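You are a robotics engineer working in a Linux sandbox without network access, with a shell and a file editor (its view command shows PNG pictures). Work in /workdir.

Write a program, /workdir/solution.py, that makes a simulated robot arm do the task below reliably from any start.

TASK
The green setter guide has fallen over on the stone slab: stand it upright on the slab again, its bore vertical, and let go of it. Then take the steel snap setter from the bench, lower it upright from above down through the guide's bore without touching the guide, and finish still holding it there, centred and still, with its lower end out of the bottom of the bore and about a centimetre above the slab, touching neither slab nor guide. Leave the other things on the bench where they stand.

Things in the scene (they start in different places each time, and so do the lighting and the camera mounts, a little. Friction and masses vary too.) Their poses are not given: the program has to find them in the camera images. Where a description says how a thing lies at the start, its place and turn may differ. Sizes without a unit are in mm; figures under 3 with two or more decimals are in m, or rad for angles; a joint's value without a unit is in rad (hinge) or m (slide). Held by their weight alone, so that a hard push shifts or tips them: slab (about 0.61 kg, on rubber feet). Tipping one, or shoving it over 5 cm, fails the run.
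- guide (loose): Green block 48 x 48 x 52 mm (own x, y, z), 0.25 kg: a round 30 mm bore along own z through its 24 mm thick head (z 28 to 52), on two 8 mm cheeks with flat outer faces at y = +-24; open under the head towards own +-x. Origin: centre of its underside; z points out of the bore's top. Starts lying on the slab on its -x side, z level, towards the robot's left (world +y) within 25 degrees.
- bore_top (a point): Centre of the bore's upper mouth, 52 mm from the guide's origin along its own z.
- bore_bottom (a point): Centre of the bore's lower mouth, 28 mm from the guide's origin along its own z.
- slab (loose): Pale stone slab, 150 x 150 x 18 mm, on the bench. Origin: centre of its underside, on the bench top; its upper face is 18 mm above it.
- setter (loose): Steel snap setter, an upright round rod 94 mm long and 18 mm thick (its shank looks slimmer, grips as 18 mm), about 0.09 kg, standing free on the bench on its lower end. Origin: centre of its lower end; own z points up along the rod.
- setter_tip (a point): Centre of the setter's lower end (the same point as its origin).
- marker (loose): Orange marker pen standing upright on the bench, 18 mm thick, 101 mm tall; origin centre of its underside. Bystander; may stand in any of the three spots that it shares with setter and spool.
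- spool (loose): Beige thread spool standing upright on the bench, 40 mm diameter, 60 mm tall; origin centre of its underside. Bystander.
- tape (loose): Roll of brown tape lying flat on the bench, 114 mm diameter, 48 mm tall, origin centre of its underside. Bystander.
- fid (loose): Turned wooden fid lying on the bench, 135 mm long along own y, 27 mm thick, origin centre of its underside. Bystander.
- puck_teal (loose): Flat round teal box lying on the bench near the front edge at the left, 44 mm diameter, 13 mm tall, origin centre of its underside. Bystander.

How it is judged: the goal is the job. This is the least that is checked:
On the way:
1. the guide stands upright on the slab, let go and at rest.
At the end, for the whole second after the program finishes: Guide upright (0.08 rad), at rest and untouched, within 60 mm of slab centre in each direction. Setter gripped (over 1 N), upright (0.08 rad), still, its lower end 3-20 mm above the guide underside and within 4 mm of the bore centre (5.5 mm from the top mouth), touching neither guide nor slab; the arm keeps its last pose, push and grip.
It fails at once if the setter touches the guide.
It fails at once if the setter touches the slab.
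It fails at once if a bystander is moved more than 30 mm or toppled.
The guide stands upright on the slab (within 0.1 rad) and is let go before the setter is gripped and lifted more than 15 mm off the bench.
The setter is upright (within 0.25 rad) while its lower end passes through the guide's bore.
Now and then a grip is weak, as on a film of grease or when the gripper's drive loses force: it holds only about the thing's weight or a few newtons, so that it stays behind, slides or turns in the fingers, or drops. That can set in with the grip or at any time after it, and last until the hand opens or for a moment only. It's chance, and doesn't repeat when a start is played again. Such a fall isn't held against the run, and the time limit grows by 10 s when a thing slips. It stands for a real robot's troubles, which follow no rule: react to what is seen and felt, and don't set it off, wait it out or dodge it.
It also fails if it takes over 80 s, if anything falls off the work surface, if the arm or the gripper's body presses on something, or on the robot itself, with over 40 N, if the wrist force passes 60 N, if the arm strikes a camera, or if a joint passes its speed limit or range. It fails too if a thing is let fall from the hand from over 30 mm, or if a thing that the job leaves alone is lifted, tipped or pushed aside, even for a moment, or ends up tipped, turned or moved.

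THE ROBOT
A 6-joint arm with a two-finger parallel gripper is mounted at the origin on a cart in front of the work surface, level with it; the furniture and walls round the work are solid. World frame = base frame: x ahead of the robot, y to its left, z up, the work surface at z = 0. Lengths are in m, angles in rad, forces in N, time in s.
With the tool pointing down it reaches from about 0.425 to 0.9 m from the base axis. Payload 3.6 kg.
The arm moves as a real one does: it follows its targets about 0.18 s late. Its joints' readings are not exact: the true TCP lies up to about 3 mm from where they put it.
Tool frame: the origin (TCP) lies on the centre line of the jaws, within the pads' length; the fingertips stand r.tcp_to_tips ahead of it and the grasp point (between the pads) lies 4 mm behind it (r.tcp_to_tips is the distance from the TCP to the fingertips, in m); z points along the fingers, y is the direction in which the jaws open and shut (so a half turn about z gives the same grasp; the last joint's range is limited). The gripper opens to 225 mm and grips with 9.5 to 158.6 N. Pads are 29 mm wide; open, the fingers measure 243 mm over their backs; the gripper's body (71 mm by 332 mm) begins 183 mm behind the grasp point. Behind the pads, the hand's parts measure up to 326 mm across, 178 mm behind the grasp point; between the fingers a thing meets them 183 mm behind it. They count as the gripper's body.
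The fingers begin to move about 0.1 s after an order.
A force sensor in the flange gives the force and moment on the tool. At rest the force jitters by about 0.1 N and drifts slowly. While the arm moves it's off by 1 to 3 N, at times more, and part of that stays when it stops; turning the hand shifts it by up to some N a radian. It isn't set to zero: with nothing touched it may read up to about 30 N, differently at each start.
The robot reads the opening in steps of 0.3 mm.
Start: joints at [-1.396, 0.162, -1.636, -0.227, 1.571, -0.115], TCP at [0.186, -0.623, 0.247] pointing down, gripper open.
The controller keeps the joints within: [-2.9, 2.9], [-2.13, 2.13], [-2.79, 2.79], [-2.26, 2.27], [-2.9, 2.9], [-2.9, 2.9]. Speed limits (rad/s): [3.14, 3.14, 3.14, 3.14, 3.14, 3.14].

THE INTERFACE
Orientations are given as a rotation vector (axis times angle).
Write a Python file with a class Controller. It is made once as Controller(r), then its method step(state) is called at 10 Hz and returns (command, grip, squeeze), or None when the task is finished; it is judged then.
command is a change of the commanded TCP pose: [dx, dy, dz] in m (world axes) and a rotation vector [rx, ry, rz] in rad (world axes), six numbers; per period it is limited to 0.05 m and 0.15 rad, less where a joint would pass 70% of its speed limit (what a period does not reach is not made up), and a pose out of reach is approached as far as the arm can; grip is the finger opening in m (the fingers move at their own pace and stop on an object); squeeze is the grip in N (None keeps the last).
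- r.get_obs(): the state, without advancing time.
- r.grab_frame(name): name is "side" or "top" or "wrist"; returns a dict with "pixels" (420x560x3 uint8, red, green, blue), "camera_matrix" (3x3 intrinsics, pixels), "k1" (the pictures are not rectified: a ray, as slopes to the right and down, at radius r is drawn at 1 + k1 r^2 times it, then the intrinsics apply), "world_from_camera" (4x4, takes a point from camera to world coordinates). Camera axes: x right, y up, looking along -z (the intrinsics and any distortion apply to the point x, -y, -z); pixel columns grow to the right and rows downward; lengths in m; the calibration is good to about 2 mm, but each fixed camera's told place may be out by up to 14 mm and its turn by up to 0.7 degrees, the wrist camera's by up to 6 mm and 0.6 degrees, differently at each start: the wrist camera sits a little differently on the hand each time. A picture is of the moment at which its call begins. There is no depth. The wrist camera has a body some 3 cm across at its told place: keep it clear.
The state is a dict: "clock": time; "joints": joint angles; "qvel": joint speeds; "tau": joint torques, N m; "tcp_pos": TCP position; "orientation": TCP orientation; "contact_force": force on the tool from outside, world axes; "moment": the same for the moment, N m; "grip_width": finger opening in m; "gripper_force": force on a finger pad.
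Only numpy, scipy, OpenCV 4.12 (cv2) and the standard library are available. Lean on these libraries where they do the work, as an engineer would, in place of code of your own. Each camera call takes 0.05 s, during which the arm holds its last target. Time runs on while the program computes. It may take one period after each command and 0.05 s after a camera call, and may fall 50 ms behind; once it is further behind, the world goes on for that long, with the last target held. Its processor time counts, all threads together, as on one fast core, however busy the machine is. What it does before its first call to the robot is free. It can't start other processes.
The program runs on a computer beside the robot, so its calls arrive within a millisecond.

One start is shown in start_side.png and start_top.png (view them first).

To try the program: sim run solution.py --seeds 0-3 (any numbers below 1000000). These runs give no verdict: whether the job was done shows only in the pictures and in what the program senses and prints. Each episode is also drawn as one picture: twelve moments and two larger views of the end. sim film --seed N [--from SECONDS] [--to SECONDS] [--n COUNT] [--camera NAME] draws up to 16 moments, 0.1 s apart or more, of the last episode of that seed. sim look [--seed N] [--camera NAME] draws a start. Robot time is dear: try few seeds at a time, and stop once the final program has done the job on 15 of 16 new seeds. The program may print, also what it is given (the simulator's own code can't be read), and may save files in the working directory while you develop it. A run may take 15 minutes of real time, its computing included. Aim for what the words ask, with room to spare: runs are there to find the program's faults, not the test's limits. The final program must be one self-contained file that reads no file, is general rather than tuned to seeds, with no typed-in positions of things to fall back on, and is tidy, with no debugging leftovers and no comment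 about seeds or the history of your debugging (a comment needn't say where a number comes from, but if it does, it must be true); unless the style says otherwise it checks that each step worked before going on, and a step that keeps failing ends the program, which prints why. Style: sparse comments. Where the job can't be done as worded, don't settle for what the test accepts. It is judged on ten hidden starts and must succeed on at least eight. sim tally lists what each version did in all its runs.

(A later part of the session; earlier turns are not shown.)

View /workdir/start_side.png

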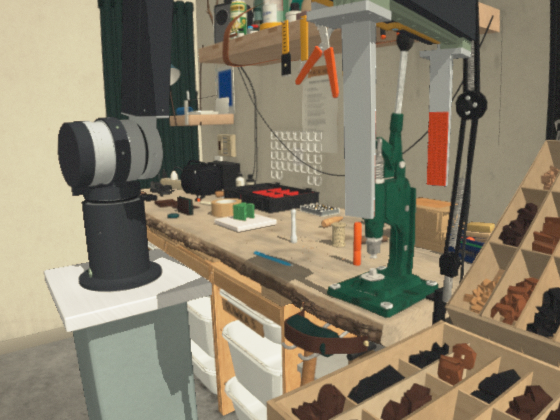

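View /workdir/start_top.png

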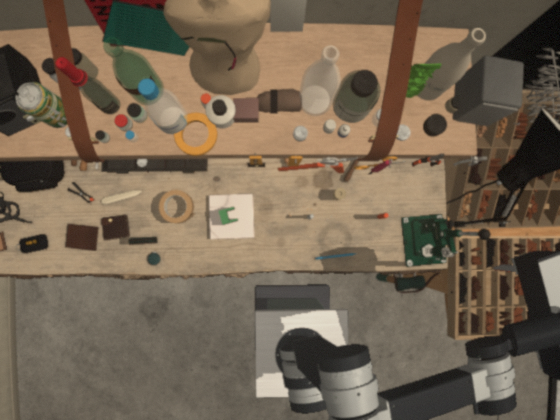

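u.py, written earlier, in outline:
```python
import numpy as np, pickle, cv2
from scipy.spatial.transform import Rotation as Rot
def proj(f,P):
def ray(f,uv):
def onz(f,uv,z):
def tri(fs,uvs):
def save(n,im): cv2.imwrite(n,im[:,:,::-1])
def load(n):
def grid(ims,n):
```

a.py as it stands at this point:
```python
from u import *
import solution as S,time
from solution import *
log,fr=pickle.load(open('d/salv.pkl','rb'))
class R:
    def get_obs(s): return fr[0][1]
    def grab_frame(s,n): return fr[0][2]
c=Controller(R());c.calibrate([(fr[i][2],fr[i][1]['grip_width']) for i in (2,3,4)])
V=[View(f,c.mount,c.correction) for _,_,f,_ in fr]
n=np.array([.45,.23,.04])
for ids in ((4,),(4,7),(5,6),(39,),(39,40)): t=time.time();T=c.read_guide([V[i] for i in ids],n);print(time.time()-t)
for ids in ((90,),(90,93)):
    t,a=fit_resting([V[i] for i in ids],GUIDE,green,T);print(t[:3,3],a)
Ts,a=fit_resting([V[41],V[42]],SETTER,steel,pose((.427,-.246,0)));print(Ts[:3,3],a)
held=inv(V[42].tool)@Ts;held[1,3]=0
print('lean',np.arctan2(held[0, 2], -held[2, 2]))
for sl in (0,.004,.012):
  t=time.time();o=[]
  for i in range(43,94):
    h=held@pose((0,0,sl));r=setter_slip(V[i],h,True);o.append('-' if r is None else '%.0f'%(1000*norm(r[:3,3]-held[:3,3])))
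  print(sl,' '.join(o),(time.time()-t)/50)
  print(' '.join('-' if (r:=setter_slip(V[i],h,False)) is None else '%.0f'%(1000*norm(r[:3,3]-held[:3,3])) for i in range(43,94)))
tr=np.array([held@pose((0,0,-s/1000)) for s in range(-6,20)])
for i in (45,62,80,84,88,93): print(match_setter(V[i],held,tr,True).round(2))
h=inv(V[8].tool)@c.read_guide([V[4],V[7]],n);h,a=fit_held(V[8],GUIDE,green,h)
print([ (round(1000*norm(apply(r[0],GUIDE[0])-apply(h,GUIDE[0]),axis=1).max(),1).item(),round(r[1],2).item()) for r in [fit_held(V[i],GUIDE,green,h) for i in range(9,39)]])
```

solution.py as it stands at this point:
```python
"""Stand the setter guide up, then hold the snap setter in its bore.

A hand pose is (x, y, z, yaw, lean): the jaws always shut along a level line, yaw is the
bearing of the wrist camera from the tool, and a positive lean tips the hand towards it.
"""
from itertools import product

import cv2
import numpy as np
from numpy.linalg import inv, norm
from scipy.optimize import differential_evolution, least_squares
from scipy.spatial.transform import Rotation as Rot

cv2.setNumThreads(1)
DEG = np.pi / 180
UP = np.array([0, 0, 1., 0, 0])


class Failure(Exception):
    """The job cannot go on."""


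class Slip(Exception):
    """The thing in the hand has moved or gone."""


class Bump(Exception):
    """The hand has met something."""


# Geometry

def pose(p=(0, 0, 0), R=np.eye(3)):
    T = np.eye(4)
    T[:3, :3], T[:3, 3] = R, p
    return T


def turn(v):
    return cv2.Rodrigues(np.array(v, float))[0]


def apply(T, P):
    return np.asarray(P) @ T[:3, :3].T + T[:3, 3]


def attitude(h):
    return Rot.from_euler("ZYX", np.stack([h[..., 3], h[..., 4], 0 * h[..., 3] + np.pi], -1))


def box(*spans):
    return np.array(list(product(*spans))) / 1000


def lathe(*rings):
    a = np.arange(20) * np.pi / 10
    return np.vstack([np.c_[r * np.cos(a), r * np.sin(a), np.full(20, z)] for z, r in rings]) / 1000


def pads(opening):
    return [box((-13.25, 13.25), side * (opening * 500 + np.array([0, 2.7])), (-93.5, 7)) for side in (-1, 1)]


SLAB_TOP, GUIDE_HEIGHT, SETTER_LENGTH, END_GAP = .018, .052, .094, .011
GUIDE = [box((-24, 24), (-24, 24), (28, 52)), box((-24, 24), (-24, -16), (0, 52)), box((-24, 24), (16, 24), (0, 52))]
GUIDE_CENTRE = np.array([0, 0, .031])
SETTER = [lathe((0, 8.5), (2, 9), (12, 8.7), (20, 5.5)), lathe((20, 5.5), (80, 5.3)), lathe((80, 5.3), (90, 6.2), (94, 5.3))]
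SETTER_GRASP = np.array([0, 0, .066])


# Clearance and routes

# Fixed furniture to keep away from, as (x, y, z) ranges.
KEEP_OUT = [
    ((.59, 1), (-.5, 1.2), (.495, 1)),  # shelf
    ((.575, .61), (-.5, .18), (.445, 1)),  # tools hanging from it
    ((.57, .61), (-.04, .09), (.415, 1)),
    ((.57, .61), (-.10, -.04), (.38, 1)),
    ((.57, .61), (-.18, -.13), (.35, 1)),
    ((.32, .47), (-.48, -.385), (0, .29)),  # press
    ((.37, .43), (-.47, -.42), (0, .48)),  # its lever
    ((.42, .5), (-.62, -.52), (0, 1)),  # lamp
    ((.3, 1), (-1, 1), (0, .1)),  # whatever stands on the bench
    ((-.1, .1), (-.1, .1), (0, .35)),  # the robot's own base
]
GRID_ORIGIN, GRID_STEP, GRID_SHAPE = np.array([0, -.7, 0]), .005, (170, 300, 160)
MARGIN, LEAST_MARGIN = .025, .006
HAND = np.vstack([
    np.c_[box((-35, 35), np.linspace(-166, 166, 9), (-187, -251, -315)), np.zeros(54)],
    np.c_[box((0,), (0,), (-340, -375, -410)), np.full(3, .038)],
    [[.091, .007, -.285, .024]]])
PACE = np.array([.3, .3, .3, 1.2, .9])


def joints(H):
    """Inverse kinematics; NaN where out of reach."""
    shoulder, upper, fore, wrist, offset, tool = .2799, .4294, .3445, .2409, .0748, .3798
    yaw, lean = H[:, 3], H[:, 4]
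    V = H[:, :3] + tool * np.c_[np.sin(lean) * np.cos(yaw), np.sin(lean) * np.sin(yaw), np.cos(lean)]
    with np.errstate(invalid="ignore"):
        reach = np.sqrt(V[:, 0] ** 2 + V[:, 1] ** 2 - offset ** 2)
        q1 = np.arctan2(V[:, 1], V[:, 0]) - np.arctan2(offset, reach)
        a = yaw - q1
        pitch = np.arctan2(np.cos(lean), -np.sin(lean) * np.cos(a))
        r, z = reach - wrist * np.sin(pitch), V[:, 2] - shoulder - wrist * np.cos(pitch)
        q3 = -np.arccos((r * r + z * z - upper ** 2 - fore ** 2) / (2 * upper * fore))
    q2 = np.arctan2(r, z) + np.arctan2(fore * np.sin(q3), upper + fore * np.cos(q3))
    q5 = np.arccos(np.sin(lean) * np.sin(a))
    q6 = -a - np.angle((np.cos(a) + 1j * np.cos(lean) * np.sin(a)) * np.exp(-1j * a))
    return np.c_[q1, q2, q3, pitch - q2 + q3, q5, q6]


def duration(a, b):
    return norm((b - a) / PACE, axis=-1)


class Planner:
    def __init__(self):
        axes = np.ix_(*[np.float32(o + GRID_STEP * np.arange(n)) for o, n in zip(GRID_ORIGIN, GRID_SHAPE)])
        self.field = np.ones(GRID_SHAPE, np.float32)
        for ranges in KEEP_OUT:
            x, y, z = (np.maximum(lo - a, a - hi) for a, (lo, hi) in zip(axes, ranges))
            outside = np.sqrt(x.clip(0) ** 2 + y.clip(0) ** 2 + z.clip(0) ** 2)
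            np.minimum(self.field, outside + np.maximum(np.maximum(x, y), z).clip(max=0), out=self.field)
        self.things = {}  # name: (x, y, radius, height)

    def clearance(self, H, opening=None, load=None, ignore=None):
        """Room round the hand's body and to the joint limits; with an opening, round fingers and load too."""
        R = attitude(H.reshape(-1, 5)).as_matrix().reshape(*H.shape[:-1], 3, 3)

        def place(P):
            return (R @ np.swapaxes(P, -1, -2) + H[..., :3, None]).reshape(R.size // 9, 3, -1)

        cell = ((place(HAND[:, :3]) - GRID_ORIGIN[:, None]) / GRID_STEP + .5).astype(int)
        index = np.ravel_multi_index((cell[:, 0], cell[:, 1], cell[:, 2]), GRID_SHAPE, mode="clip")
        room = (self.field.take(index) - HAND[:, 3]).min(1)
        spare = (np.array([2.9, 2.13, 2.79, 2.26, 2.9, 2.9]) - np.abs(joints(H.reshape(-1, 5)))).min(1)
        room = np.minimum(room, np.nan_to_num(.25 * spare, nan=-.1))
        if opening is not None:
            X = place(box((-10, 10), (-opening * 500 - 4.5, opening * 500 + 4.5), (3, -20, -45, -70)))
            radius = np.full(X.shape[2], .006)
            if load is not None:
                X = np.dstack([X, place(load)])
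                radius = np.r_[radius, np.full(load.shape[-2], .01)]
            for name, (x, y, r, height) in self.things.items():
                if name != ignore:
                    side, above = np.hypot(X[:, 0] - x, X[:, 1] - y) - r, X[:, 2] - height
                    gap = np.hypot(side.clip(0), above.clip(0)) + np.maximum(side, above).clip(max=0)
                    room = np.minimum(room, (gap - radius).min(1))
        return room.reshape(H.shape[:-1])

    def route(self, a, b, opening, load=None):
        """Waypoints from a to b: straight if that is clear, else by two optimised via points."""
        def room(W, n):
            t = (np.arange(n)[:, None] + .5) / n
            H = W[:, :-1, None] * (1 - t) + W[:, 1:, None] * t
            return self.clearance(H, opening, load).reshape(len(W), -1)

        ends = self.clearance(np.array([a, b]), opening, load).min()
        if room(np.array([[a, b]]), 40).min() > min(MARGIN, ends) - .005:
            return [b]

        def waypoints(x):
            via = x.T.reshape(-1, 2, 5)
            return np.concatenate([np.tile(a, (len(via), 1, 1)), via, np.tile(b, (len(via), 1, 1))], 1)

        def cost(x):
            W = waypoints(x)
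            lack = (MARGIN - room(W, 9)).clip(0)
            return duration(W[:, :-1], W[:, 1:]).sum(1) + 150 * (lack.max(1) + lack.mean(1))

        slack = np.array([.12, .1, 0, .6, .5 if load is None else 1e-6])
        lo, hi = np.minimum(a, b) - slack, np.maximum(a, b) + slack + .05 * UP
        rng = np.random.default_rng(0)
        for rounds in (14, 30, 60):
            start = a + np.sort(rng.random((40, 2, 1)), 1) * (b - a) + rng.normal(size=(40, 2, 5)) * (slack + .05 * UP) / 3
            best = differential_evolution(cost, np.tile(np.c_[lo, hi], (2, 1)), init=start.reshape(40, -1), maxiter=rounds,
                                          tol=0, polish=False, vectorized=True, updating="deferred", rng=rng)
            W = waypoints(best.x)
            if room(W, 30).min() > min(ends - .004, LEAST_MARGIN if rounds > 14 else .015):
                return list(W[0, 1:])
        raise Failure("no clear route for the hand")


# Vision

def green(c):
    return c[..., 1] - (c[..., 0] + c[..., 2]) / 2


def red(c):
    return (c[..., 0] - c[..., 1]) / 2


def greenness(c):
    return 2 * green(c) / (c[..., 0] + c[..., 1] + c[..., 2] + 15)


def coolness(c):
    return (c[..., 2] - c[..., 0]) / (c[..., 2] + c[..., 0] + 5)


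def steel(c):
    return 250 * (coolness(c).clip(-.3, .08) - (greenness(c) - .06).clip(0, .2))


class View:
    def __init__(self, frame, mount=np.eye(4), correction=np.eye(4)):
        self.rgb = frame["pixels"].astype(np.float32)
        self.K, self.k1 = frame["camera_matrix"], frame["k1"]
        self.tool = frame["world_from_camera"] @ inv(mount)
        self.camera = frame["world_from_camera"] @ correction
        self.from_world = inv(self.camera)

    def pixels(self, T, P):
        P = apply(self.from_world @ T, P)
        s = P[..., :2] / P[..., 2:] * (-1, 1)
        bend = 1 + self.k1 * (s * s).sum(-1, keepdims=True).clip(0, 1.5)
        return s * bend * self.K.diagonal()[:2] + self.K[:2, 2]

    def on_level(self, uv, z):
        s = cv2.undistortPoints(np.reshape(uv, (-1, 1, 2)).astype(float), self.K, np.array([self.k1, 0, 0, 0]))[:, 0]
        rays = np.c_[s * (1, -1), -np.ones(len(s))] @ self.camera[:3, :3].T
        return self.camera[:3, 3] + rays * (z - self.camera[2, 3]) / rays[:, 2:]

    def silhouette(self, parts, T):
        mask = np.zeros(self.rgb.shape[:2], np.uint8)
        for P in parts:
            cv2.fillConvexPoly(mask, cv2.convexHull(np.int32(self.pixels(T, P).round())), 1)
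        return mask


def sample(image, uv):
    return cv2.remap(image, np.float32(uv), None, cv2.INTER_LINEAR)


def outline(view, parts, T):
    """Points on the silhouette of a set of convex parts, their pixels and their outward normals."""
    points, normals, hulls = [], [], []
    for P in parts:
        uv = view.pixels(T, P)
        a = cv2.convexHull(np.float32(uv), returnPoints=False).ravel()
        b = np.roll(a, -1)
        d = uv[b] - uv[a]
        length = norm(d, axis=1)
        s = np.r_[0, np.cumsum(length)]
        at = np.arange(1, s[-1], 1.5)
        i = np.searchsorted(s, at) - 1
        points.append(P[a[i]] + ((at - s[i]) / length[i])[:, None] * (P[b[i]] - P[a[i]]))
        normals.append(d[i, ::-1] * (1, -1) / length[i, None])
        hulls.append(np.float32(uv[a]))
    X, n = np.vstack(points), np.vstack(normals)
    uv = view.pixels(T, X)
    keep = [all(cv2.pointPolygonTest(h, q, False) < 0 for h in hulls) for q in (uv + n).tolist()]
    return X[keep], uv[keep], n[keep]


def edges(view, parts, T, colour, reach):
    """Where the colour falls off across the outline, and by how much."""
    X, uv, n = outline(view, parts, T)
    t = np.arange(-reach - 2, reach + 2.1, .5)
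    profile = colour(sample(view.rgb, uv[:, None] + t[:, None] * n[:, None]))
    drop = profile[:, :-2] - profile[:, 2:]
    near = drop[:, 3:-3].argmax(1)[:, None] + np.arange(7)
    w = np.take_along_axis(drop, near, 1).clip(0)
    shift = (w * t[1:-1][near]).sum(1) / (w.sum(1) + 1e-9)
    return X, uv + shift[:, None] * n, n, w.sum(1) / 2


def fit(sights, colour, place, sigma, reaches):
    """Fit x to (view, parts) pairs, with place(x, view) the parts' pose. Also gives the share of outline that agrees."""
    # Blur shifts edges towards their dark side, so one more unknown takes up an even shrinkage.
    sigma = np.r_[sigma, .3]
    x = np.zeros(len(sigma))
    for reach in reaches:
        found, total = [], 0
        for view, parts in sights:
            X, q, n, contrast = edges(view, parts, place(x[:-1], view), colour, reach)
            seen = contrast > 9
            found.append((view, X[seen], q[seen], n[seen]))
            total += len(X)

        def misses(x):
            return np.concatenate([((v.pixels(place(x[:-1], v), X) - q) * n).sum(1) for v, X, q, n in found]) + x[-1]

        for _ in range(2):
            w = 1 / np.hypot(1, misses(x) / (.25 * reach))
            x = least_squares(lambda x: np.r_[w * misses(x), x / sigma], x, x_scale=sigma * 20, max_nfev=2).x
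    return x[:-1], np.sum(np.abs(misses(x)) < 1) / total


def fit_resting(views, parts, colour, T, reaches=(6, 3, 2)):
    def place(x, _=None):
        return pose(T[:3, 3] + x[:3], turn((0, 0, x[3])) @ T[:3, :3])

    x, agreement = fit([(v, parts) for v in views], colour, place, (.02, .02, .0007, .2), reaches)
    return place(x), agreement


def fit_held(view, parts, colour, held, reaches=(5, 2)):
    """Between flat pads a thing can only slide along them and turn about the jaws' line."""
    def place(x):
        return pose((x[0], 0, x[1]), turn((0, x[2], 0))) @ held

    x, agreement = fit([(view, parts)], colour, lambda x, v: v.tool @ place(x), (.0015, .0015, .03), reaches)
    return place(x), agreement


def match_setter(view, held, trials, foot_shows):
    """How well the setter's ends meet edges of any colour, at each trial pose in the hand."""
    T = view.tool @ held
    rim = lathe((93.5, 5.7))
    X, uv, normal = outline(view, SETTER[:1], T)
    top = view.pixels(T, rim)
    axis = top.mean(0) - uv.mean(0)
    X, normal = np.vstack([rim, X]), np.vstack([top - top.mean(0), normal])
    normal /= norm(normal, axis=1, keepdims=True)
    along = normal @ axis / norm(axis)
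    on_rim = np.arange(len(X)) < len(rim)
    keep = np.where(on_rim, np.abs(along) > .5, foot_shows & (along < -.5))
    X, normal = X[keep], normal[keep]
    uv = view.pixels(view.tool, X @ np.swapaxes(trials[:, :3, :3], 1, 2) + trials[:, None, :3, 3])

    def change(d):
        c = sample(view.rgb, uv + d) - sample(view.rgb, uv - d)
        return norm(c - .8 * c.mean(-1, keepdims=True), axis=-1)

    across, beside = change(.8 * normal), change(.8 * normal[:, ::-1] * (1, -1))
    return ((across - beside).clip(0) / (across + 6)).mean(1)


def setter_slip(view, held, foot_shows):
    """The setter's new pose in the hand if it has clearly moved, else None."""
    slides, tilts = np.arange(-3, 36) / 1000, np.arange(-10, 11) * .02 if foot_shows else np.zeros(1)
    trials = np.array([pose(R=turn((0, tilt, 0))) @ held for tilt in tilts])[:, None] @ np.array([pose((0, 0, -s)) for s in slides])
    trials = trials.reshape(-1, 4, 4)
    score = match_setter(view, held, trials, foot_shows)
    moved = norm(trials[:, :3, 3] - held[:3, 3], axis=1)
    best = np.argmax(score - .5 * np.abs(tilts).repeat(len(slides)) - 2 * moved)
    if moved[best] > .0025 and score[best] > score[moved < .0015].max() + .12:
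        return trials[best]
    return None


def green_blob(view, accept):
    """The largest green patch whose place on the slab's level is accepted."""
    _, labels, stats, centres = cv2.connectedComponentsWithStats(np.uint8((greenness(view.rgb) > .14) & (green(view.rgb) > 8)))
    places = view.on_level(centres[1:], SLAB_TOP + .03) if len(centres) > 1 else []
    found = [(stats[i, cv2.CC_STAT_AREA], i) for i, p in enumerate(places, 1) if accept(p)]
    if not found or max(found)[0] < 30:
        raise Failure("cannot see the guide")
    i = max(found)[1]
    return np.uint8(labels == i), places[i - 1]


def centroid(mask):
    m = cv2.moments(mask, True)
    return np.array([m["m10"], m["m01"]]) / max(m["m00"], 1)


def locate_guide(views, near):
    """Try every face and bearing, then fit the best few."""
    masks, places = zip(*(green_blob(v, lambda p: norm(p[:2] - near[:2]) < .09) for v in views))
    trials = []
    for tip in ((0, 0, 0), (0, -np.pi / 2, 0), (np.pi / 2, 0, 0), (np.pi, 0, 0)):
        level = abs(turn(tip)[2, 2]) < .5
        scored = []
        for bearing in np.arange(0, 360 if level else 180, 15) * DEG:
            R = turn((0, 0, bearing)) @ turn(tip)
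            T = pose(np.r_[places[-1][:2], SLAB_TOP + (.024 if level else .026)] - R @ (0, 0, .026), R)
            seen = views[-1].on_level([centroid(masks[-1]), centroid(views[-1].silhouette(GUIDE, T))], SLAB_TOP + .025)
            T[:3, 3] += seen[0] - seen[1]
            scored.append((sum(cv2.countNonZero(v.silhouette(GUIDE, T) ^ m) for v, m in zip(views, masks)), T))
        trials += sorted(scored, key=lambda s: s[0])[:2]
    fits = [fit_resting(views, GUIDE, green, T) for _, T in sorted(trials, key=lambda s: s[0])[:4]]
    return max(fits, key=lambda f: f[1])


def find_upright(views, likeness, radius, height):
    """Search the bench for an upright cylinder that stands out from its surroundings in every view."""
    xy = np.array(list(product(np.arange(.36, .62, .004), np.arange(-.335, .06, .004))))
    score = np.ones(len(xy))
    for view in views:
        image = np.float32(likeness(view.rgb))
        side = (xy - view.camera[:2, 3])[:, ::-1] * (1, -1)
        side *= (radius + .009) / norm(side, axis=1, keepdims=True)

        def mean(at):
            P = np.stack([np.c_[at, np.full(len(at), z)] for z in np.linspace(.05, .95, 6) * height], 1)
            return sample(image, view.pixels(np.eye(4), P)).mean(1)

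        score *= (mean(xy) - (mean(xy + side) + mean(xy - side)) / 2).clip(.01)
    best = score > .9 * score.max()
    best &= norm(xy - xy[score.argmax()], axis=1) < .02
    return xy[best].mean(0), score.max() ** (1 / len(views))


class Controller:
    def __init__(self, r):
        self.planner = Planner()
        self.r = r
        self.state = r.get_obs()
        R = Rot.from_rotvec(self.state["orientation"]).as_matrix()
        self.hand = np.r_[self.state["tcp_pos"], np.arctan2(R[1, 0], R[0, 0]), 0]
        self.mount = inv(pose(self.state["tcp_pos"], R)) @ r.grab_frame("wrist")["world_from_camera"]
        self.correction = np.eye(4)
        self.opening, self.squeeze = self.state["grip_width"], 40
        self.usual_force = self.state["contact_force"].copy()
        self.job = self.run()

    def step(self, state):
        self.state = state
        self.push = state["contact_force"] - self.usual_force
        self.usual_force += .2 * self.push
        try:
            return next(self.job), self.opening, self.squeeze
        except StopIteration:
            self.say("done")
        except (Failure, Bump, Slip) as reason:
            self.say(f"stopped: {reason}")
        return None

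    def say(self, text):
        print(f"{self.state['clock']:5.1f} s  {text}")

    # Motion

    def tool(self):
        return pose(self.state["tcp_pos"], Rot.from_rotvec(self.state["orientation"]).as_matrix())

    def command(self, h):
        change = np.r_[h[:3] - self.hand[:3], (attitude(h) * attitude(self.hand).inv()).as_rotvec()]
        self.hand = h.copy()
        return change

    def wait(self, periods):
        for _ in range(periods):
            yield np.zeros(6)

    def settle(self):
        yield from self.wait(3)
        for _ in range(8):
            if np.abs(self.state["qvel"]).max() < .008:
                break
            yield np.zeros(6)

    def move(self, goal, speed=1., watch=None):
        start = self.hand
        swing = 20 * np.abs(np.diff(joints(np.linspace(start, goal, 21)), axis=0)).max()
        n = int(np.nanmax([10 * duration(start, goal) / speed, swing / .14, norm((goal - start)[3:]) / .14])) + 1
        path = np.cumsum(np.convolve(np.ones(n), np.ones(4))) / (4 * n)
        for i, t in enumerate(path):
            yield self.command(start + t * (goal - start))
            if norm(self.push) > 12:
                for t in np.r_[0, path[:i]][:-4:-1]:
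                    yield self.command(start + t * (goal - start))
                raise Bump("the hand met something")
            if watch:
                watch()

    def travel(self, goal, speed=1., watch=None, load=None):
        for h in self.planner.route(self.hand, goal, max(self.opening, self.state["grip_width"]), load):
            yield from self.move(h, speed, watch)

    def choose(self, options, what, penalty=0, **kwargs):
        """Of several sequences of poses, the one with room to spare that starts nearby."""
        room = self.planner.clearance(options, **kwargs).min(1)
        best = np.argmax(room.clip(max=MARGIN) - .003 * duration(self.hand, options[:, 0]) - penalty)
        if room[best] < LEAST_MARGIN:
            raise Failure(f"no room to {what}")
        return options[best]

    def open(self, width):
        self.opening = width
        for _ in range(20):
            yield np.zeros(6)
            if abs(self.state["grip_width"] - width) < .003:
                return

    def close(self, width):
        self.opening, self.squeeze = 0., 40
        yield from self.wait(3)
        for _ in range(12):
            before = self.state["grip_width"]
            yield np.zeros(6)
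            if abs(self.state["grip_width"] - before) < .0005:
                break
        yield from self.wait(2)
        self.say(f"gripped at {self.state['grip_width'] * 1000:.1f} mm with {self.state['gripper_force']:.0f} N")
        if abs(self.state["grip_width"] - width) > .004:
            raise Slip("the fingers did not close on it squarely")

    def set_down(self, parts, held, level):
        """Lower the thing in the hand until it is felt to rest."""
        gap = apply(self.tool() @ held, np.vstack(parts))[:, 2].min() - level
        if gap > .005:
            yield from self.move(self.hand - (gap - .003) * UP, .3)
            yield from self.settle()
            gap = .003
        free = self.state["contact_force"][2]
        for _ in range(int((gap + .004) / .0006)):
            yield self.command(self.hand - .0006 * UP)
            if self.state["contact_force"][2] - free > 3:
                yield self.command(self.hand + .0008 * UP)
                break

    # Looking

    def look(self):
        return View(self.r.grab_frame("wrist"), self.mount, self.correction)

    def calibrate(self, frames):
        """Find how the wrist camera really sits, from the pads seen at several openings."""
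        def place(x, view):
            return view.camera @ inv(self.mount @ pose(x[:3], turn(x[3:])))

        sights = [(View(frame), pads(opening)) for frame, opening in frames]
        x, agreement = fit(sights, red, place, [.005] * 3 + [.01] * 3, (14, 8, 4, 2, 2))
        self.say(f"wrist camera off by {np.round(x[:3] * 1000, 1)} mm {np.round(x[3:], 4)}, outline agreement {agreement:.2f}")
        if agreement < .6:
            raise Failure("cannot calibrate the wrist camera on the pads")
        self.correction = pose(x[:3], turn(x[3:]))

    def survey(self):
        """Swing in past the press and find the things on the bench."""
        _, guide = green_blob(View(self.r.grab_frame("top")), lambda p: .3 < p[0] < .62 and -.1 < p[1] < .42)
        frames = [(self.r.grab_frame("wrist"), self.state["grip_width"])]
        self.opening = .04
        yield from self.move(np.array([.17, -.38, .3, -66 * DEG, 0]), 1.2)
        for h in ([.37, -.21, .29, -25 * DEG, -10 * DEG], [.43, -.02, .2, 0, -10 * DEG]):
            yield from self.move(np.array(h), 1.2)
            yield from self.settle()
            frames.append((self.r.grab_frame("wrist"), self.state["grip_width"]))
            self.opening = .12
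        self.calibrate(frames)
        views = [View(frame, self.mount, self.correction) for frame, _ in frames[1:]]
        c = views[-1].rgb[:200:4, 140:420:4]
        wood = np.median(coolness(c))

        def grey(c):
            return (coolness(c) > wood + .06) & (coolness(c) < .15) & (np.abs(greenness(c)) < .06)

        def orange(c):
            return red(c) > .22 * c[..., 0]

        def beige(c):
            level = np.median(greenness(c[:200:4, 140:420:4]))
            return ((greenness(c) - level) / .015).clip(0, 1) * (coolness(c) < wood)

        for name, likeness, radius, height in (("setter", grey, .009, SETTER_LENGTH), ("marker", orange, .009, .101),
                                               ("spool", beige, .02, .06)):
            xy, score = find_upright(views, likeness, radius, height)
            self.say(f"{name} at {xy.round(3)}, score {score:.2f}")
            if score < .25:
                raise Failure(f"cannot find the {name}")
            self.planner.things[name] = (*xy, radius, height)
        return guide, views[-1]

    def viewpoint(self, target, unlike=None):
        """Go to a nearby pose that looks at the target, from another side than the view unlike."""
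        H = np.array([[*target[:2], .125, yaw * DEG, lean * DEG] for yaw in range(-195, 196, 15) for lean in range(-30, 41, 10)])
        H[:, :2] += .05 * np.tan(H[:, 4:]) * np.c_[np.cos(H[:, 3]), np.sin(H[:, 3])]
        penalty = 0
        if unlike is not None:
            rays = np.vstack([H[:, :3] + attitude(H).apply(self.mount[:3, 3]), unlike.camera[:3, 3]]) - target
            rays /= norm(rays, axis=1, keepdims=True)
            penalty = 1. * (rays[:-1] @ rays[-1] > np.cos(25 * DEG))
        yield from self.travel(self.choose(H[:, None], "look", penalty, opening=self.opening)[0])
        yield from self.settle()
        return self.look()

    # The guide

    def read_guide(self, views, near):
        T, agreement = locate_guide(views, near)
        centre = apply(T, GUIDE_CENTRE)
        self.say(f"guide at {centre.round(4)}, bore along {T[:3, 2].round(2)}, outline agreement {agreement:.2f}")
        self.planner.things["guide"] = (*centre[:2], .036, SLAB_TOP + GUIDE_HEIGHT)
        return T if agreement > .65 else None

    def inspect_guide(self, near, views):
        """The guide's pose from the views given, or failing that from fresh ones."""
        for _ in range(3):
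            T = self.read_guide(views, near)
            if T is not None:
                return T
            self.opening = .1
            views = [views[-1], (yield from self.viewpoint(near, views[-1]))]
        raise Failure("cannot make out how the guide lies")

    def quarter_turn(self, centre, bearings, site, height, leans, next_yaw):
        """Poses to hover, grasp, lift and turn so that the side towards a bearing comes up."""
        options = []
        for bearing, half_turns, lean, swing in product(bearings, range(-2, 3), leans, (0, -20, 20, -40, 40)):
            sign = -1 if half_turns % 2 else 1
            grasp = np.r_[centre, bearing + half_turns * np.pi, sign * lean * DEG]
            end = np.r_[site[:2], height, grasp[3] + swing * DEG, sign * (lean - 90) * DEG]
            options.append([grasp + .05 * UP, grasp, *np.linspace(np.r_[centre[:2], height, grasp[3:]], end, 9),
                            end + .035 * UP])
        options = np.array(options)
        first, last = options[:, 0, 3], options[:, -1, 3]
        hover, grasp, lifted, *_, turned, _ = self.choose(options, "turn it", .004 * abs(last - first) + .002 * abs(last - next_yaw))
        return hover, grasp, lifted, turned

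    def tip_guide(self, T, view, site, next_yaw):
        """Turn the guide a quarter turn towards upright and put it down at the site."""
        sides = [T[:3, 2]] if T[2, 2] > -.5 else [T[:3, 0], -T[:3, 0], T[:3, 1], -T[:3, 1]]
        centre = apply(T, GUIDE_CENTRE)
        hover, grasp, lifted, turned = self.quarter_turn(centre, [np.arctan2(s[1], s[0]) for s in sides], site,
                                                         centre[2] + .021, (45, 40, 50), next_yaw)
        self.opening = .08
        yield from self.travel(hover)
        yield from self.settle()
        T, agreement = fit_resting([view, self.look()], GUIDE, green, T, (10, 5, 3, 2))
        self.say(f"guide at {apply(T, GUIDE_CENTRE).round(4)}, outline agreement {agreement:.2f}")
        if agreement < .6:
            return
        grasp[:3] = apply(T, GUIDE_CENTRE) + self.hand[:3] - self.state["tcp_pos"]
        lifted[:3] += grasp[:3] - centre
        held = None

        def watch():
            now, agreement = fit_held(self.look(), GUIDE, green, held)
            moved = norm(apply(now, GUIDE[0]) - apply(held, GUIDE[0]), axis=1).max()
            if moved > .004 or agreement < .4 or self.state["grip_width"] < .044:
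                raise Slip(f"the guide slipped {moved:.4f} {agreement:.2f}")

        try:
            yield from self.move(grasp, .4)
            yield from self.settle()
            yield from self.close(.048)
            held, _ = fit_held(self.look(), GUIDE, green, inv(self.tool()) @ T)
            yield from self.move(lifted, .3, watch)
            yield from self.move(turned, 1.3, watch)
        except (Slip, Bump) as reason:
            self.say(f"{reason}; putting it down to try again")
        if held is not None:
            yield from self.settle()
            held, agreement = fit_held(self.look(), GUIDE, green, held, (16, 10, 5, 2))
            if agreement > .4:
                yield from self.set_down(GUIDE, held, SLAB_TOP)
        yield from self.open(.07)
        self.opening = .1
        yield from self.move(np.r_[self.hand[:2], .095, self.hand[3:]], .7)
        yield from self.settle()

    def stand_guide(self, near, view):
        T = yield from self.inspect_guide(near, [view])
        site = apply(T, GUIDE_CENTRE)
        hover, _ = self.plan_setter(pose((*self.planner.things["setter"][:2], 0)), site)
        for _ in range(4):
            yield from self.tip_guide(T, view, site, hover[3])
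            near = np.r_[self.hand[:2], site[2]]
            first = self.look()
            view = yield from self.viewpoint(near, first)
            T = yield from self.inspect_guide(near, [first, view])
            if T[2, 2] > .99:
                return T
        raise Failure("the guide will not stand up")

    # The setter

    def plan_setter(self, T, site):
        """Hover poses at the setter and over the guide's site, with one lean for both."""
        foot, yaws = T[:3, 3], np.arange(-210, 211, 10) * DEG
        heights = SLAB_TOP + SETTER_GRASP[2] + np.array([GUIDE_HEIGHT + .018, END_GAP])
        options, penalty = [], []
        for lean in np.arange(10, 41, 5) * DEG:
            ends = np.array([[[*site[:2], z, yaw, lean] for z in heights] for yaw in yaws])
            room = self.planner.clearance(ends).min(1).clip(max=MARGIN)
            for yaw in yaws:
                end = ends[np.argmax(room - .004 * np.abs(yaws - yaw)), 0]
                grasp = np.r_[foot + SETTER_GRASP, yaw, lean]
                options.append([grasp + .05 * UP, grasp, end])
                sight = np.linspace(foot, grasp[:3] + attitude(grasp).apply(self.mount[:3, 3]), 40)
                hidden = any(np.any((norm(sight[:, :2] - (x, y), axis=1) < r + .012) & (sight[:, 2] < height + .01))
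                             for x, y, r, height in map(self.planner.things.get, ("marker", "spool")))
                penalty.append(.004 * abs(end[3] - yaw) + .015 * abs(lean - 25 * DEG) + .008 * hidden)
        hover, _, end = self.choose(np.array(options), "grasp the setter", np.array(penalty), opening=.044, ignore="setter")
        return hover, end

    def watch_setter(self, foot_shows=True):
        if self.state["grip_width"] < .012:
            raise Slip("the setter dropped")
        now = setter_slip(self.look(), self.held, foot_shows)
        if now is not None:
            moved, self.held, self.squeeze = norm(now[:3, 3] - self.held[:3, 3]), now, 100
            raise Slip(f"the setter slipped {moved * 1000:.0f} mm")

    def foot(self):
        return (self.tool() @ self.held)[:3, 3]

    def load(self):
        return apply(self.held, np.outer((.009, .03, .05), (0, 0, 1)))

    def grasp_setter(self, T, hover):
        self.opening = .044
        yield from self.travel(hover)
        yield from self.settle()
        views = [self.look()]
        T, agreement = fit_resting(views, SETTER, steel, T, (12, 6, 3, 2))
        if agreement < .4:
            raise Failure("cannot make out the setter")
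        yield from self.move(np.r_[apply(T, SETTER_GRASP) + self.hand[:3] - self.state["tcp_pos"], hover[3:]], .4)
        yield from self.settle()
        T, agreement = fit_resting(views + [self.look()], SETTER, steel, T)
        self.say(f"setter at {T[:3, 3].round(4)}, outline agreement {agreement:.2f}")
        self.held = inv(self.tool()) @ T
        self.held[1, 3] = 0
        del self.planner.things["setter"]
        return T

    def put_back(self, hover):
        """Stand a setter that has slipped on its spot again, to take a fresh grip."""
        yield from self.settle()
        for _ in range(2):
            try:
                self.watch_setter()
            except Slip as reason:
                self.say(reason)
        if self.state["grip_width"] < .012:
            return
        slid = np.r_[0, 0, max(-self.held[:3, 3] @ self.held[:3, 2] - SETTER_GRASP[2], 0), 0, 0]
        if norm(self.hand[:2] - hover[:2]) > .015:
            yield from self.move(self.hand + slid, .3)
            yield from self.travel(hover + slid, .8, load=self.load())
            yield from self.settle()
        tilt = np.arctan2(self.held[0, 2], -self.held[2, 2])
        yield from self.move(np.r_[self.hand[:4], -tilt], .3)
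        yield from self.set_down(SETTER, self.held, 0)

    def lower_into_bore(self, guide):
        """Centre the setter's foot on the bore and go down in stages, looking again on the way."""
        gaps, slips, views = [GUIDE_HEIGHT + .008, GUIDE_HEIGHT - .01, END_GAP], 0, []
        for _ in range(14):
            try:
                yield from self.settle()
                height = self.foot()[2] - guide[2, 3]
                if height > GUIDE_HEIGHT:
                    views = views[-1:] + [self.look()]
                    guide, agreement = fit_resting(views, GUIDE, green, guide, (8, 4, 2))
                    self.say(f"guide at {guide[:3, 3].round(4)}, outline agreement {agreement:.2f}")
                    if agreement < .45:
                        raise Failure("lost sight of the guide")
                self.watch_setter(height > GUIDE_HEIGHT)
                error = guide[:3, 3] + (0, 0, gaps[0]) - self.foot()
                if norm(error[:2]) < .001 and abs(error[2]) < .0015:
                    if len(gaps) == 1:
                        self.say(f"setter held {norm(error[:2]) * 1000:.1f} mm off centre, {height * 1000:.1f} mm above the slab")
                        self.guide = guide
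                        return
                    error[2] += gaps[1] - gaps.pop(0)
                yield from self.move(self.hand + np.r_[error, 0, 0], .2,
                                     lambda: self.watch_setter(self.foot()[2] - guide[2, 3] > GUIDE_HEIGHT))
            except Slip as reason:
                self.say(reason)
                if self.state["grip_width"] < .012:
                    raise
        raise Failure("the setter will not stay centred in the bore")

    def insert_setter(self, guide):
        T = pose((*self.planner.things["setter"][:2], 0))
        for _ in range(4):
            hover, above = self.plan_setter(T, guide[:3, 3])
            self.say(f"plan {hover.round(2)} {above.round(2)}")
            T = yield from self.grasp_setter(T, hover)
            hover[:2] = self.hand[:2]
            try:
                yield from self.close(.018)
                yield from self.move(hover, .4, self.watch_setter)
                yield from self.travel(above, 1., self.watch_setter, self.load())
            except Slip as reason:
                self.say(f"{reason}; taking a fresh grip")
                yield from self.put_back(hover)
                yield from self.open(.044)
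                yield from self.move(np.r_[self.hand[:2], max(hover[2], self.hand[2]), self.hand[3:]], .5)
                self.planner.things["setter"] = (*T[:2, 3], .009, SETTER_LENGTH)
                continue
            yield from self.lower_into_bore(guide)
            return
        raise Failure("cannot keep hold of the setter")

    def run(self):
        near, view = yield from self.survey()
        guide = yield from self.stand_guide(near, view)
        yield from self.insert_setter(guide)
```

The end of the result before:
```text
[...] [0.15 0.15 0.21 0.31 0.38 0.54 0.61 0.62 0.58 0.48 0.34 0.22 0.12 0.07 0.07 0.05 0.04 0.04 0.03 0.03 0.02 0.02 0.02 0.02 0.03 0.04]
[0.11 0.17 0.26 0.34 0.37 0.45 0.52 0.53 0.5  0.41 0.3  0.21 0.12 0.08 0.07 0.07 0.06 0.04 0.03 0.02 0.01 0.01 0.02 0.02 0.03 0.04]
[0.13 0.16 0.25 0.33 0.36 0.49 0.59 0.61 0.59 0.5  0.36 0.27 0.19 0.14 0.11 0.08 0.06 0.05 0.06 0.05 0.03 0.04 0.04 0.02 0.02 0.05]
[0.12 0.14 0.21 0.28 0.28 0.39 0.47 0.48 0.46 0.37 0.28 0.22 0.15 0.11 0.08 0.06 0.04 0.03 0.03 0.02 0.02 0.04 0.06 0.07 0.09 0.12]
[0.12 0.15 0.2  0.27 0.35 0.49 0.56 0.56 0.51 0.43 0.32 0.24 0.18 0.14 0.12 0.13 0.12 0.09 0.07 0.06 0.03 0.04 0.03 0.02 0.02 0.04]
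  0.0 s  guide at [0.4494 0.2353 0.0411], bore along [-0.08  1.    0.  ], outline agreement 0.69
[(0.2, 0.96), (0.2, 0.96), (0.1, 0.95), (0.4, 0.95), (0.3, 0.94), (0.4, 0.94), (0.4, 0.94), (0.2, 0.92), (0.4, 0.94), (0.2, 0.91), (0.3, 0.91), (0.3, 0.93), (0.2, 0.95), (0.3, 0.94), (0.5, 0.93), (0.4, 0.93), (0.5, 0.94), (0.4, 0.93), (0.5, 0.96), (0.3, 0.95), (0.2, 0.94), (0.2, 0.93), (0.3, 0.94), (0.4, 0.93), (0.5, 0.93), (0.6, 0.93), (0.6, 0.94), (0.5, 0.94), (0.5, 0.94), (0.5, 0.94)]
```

```bash
cd /workdir; python3 - <<'E'
s=open('solution.py').read()
def rp(a,b):
    global s
    assert s.count(a)==1,a
    s=s.replace(a,b)
rp('''        T, agreement = fit_resting([view, self.look()], GUIDE, green, T, (10, 5, 3, 2))
''','''        view = self.look()
        T, agreement = fit_resting([view], GUIDE, green, T, (12, 6, 3, 2))
''')
rp('''            yield from self.close(.048)
''','''            T, _ = fit_resting([view, self.look()], GUIDE, green, T)
            yield from self.close(.048)
''')
rp("def tip_guide(self, T, view, site","def tip_guide(self, T, site")
rp("self.tip_guide(T, view, site","self.tip_guide(T, site")
rp("(gap + .004) / .0006","(gap + .005) / .0006")
rp('''        tilt = np.arctan2(self.held[0, 2], -self.held[2, 2])
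        yield from self.move(np.r_[self.hand[:4], -tilt], .3)
''','''        yield from self.move(self.upright_at(self.foot()), .3)
''')
rp("self.move(self.hand + np.r_[error, 0, 0], .2,","self.move(self.upright_at(self.foot() + error), .2,")
rp('''    def load(self):''','''    def upright_at(self, foot):
        """The hand pose that holds the setter upright with its foot at a given place."""
        h = np.r_[self.hand[:4], np.arctan2(-self.held[0, 2], -self.held[2, 2])]
        h[:3] += foot - self.foot() + attitude(self.hand).apply(self.held[:3, 3]) - attitude(h).apply(self.held[:3, 3])
        return h

    def load(self):''')
open('solution.py','w').write(s)
E
cat > plantest.py <<'E'
from u import *
import solution as S,time,clr,sys,warnings
from solution import *
warnings.simplefilter('ignore')
log,fr=pickle.load(open('d/salv.pkl','rb'))
class R:
    def get_obs(s): return fr[0][1]
    def grab_frame(s,n):
        f=dict(fr[0][2])
        if hasattr(s,'c'): f['world_from_camera']=pose(s.c.hand[:3],attitude(s.c.hand).as_matrix())@s.c.mount
        return f
r=R();c=Controller(r);r.c=c;c.push=np.zeros(3);c.state=dict(c.state);c.state['qvel']=np.zeros(6)
rng=np.random.default_rng(int(sys.argv[1]));res=[]
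for k in range(int(sys.argv[2])):
    while 1:
        sp=np.array([[rng.uniform(.41,.51),rng.uniform(-.12,-.01)],[rng.uniform(.41,.5),rng.uniform(-.3,-.21)],[rng.uniform(.46,.575),rng.uniform(-.2,-.1)]])
        if min(norm(sp[i]-sp[i-1]) for i in range(3))>.06: break
    sp=rng.permutation(sp);g=np.array([rng.uniform(.40,.53),rng.uniform(.07,.32),.042]);b=(90+rng.uniform(-25,25))*DEG
    c.planner.things={'setter':(*sp[0],.009,.094),'marker':(*sp[1],.009,.101),'spool':(*sp[2],.02,.06),'guide':(*g[:2],.036,.07)}
    c.hand=np.array([.43,-.02,.2,0,-10*DEG]);tr=[];ph=[''];n=0
    def go(gen,name):
        c.state['grip_width']=c.opening
        for _ in gen: tr.append((name,c.hand.copy()))
    t0=time.time()
    try:
        T=pose((*sp[0],0));hv,_=c.plan_setter(T,g)
        h,gr,li,tu=c.quarter_turn(g,[b],g,.063,(45,40,50),hv[3]);c.opening=.08
        go(c.travel(h),'toguide');go(c.move(gr),'g');go(c.move(li),'g');go(c.move(tu,1.3),'turn');go(c.move(tu-.014*UP),'g');go(c.move(np.r_[c.hand[:2],.095,c.hand[3:]]),'g');c.opening=.1
        go(c.viewpoint(g,c.look()),'view')
        hv,ab=c.plan_setter(T,g);c.opening=.044;go(c.travel(hv),'tosetter');go(c.move(hv-.05*UP),'s');c.held=inv(pose(c.hand[:3],attitude(c.hand).as_matrix()))@T;del c.planner.things['setter'];c.opening=.017
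        go(c.move(hv),'s');go(c.travel(ab,load=c.load()),'carry');go(c.move(ab-.06*UP),'ins')
    except Failure as e:
        print('FAIL',e,tr[-1][0] if tr else '',sp.round(3).tolist(),g.round(3),round(b/DEG));continue
    t0=time.time()-t0;m=(1,)
    for name,h_ in tr[::2]:
        o,q=clr.clear(h_[:3],attitude(h_).as_matrix())
        kk=min(o,key=o.get);m=min(m,(round(float(o[kk]),3),kk,name))
    cnt={n:sum(x[0]==n for x in tr) for n in ('toguide','view','tosetter','carry')}
    res.append((m[0],len(tr),t0))
    if m[0]<.012 or k<8: print(m,cnt,round(t0,2),sp[0].round(2),g[:2].round(2),(gr[3:]/DEG).round(),(hv[3:]/DEG).round(),(ab[3]/DEG).round())
print(len(res),np.percentile(res,[0,10,50,90,100],axis=0))
E
for i in 1 2 3; do OMP_NUM_THREADS=1 python3 plantest.py $i 60 > d/pt$i.txt & done; wait; cat d/pt?.txt
```

```text
(0.023, 'ruler', 'view') {'toguide': 28, 'view': 26, 'tosetter': 37, 'carry': 23} 0.32 [ 0.5  -0.16] [0.45 0.21] [-114.  -40.] [-140.   20.] -130.0
(0.017, 'ruler', 'tosetter') {'toguide': 35, 'view': 29, 'tosetter': 14, 'carry': 19} 0.32 [ 0.49 -0.06] [0.43 0.14] [103.  40.] [110.  35.] 110.0
(0.02, 'file', 'carry') {'toguide': 26, 'view': 12, 'tosetter': 31, 'carry': 16} 0.15 [ 0.44 -0.07] [0.42 0.31] [-89. -40.] [-120.   25.] -110.0
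(0.016, 'file', 'view') {'toguide': 35, 'view': 29, 'tosetter': 15, 'carry': 19} 0.33 [ 0.42 -0.05] [0.46 0.09] [97. 40.] [100.  35.] 100.0
(0.017, 'file', 'carry') {'toguide': 25, 'view': 12, 'tosetter': 35, 'carry': 20} 0.16 [ 0.43 -0.22] [0.42 0.27] [-81. -40.] [-130.   10.] -130.0
(0.014, 'file', 's') {'toguide': 38, 'view': 36, 'tosetter': 38, 'carry': 34} 0.75 [ 0.45 -0.28] [0.51 0.14] [76. 45.] [70. 15.] 110.0
(0.004, 'shelf', 'carry') {'toguide': 21, 'view': 28, 'tosetter': 48, 'carry': 36} 0.65 [ 0.5  -0.29] [0.48 0.08] [-81. -40.] [ 0. 40.] 80.0
(0.015, 'plier2', 'view') {'toguide': 37, 'view': 30, 'tosetter': 8, 'carry': 18} 0.5 [ 0.5  -0.03] [0.51 0.09] [106.  50.] [120.  25.] 120.0
(0.011, 'shelf', 'carry') {'toguide': 27, 'view': 13, 'tosetter': 43, 'carry': 33} 0.93 [ 0.48 -0.25] [0.41 0.19] [-104.  -40.] [-10.  40.] 70.0
(0.008, 'shelf', 'carry') {'toguide': 27, 'view': 21, 'tosetter': 54, 'carry': 43} 0.71 [ 0.48 -0.27] [0.45 0.09] [-69. -40.] [-10.  40.] 80.0
(0.005, 'press', 's') {'toguide': 26, 'view': 13, 'tosetter': 34, 'carry': 30} 0.41 [ 0.45 -0.24] [0.44 0.27] [-92. -40.] [-130.   15.] -130.0
(0.011, 'ruler', 'tosetter') {'toguide': 23, 'view': 13, 'tosetter': 38, 'carry': 29} 0.23 [ 0.56 -0.18] [0.5 0.3] [-71. -45.] [-140.   25.] -140.0
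FAIL no clear route for the hand s [[0.471, -0.262], [0.424, -0.033], [0.463, -0.183]] [0.411 0.148 0.042] 78
(0.008, 'file', 's') {'toguide': 36, 'view': 26, 'tosetter': 30, 'carry': 29} 0.41 [ 0.45 -0.25] [0.44 0.22] [101.  40.] [120.  20.] 120.0
(0.011, 'shelf', 'turn') {'toguide': 36, 'view': 26, 'tosetter': 35, 'carry': 28} 0.4 [ 0.46 -0.23] [0.52 0.26] [74. 45.] [130.  20.] 130.0
(0.009, 'file', 'carry') {'toguide': 22, 'view': 23, 'tosetter': 16, 'carry': 16} 0.16 [ 0.46 -0.26] [0.46 0.09] [-89. -40.] [-130.   10.] -150.0
FAIL no clear route for the hand s [[0.474, -0.282], [0.433, -0.027], [0.533, -0.118]] [0.421 0.276 0.042] 104
(0.011, 'ruler', 'tosetter') {'toguide': 19, 'view': 38, 'tosetter': 42, 'carry': 37} 0.66 [ 0.48 -0.27] [0.51 0.11] [-72. -40.] [-10.  40.] 90.0
58 [[  0.004  120.       0.1523]
 [  0.011  141.7      0.2328]
 [  0.017  160.5      0.3246]
 [  0.023  185.9      0.6554]
 [  0.027  199.       0.9314]]
(0.023, 'ruler', 'tosetter') {'toguide': 23, 'view': 24, 'tosetter': 27, 'carry': 26} 0.32 [ 0.53 -0.13] [0.41 0.14] [-82. -40.] [-110.   25.] -110.0
(0.018, 'plier', 'view') {'toguide': 34, 'view': 35, 'tosetter': 43, 'carry': 19} 0.4 [ 0.51 -0.04] [0.5  0.15] [111.  40.] [110.  30.] 110.0
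(0.02, 'file', 's') {'toguide': 35, 'view': 27, 'tosetter': 32, 'carry': 30} 0.42 [ 0.42 -0.29] [0.51 0.23] [85. 40.] [120.  15.] 120.0
(0.024, 'plier2', 'view') {'toguide': 38, 'view': 28, 'tosetter': 26, 'carry': 14} 0.32 [ 0.56 -0.14] [0.49 0.15] [91. 40.] [110.  40.] 110.0
(0.02, 'plier2', 'carry') {'toguide': 26, 'view': 28, 'tosetter': 34, 'carry': 27} 0.32 [ 0.43 -0.11] [0.53 0.22] [-77. -50.] [-130.   30.] -140.0
(0.012, 'ruler', 'carry') {'toguide': 37, 'view': 30, 'tosetter': 35, 'carry': 35} 1.04 [ 0.43 -0.28] [0.51 0.09] [88. 40.] [60. 20.] 120.0
(0.025, 'file', 'carry') {'toguide': 28, 'view': 13, 'tosetter': 34, 'carry': 16} 0.15 [ 0.46 -0.05] [0.47 0.31] [-104.  -40.] [-130.   25.] -130.0
(0.018, 'plier2', 'toguide') {'toguide': 33, 'view': 35, 'tosetter': 13, 'carry': 19} 0.32 [ 0.48 -0.06] [0.44 0.07] [106.  40.] [110.  30.] 110.0
(0.004, 'shelf', 'carry') {'toguide': 31, 'view': 29, 'tosetter': 43, 'carry': 35} 1.15 [ 0.5  -0.26] [0.47 0.07] [72. 40.] [ 0. 40.] 80.0
(0.009, 'plier2', 'turn') {'toguide': 19, 'view': 27, 'tosetter': 24, 'carry': 24} 0.33 [ 0.46 -0.23] [0.53 0.08] [-71. -40.] [-130.   15.] -160.0
FAIL no clear route for the hand s [[0.498, -0.276], [0.481, -0.039], [0.49, -0.158]] [0.485 0.308 0.042] 73
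(0.003, 'file', 'carry') {'toguide': 21, 'view': 31, 'tosetter': 54, 'carry': 39} 0.64 [ 0.45 -0.28] [0.44 0.12] [-78. -40.] [-10.  40.] 70.0
FAIL no clear route for the hand s [[0.47, -0.224], [0.536, -0.178], [0.495, -0.035]] [0.448 0.293 0.042] 81
FAIL no clear route for the hand s [[0.522, -0.1], [0.472, -0.291], [0.484, -0.052]] [0.426 0.083 0.042] 81
(0.011, 'ruler', 'toguide') {'toguide': 36, 'view': 30, 'tosetter': 30, 'carry': 29} 0.39 [ 0.41 -0.29] [0.51 0.11] [105.  40.] [120.  15.] 130.0
(0.009, 'plier', 'view') {'toguide': 22, 'view': 31, 'tosetter': 25, 'carry': 24} 0.31 [ 0.51 -0.16] [0.51 0.19] [-72. -45.] [-140.   25.] -140.0
(0.01, 'plier', 'view') {'toguide': 25, 'view': 25, 'tosetter': 25, 'carry': 24} 0.48 [ 0.55 -0.12] [0.5  0.19] [-72. -50.] [-140.   25.] -140.0
(0.007, 'shelf', 'carry') {'toguide': 22, 'view': 31, 'tosetter': 45, 'carry': 37} 1.16 [ 0.48 -0.27] [0.46 0.13] [-85. -40.] [-10.  40.] 80.0
FAIL no clear route for the hand s [[0.487, -0.241], [0.429, -0.071], [0.529, -0.189]] [0.481 0.307 0.042] 112
56 [[  0.003  134.       0.1381]
 [  0.0105 145.5      0.2307]
 [  0.0185 157.       0.3295]
 [  0.0235 182.5      0.5584]
 [  0.026  196.       1.1599]]
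(0.007, 'shelf', 'carry') {'toguide': 28, 'view': 14, 'tosetter': 47, 'carry': 33} 0.56 [ 0.48 -0.25] [0.42 0.25] [-109.  -40.] [-10.  40.] 70.0
(0.025, 'ruler', 'view') {'toguide': 34, 'view': 25, 'tosetter': 29, 'carry': 15} 0.33 [ 0.54 -0.1 ] [0.48 0.24] [80. 40.] [100.  40.] 100.0
(0.027, 'plier2', 's') {'toguide': 32, 'view': 15, 'tosetter': 26, 'carry': 22} 0.31 [ 0.41 -0.01] [0.4  0.25] [84. 40.] [100.  25.] 100.0
(0.013, 'file', 'carry') {'toguide': 20, 'view': 33, 'tosetter': 39, 'carry': 13} 0.23 [ 0.53 -0.17] [0.49 0.12] [-74. -40.] [-150.   20.] -150.0
(0.005, 'file', 'tosetter') {'toguide': 23, 'view': 33, 'tosetter': 50, 'carry': 37} 0.67 [ 0.48 -0.26] [0.51 0.17] [-91. -40.] [-10.  40.] 90.0
(0.014, 'ruler', 'carry') {'toguide': 35, 'view': 36, 'tosetter': 30, 'carry': 19} 0.4 [ 0.42 -0.04] [0.48 0.12] [74. 40.] [90. 35.] 90.0
(0.007, 'press', 's') {'toguide': 22, 'view': 29, 'tosetter': 26, 'carry': 27} 0.31 [ 0.46 -0.22] [0.48 0.22] [-66. -45.] [-140.   15.] -140.0
(0.017, 'ruler', 'toguide') {'toguide': 31, 'view': 16, 'tosetter': 30, 'carry': 17} 0.23 [ 0.41 -0.27] [0.42 0.14] [90. 40.] [120.  15.] 120.0
(0.009, 'plier2', 'view') {'toguide': 27, 'view': 32, 'tosetter': 25, 'carry': 24} 0.31 [ 0.5  -0.17] [0.48 0.22] [-110.  -40.] [-140.   20.] -140.0
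(0.011, 'ruler', 'turn') {'toguide': 22, 'view': 32, 'tosetter': 23, 'carry': 22} 0.32 [ 0.5  -0.18] [0.52 0.1 ] [-94. -40.] [-170.   20.] -160.0
(0.003, 'shelf', 'toguide') {'toguide': 37, 'view': 39, 'tosetter': 32, 'carry': 35} 0.37 [ 0.45 -0.28] [0.5  0.19] [104.  40.] [70. 15.] 80.0
(0.008, 'shelf', 'carry') {'toguide': 33, 'view': 14, 'tosetter': 44, 'carry': 34} 0.61 [ 0.5  -0.28] [0.46 0.28] [75. 40.] [ 0. 40.] 80.0
(0.01, 'file', 'carry') {'toguide': 31, 'view': 15, 'tosetter': 50, 'carry': 37} 0.31 [ 0.47 -0.3 ] [0.43 0.23] [67. 45.] [-10.  40.] 70.0
(0.009, 'plier2', 'carry') {'toguide': 25, 'view': 31, 'tosetter': 24, 'carry': 25} 0.32 [ 0.53 -0.18] [0.52 0.2 ] [-74. -50.] [-140.   25.] -140.0
FAIL no clear route for the hand view [[0.481, -0.296], [0.414, -0.099], [0.475, -0.15]] [0.477 0.079 0.042] 79
FAIL no clear route for the hand s [[0.489, -0.257], [0.47, -0.114], [0.539, -0.188]] [0.419 0.31  0.042] 101
(0.009, 'ruler', 'turn') {'toguide': 38, 'view': 33, 'tosetter': 25, 'carry': 25} 0.53 [ 0.44 -0.29] [0.51 0.1 ] [66. 40.] [120.  20.] 120.0
58 [[  0.003  129.       0.142 ]
 [  0.009  142.       0.2278]
 [  0.016  157.       0.3161]
 [  0.0233 188.3      0.5648]
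 [  0.027  202.       1.0158]]
```

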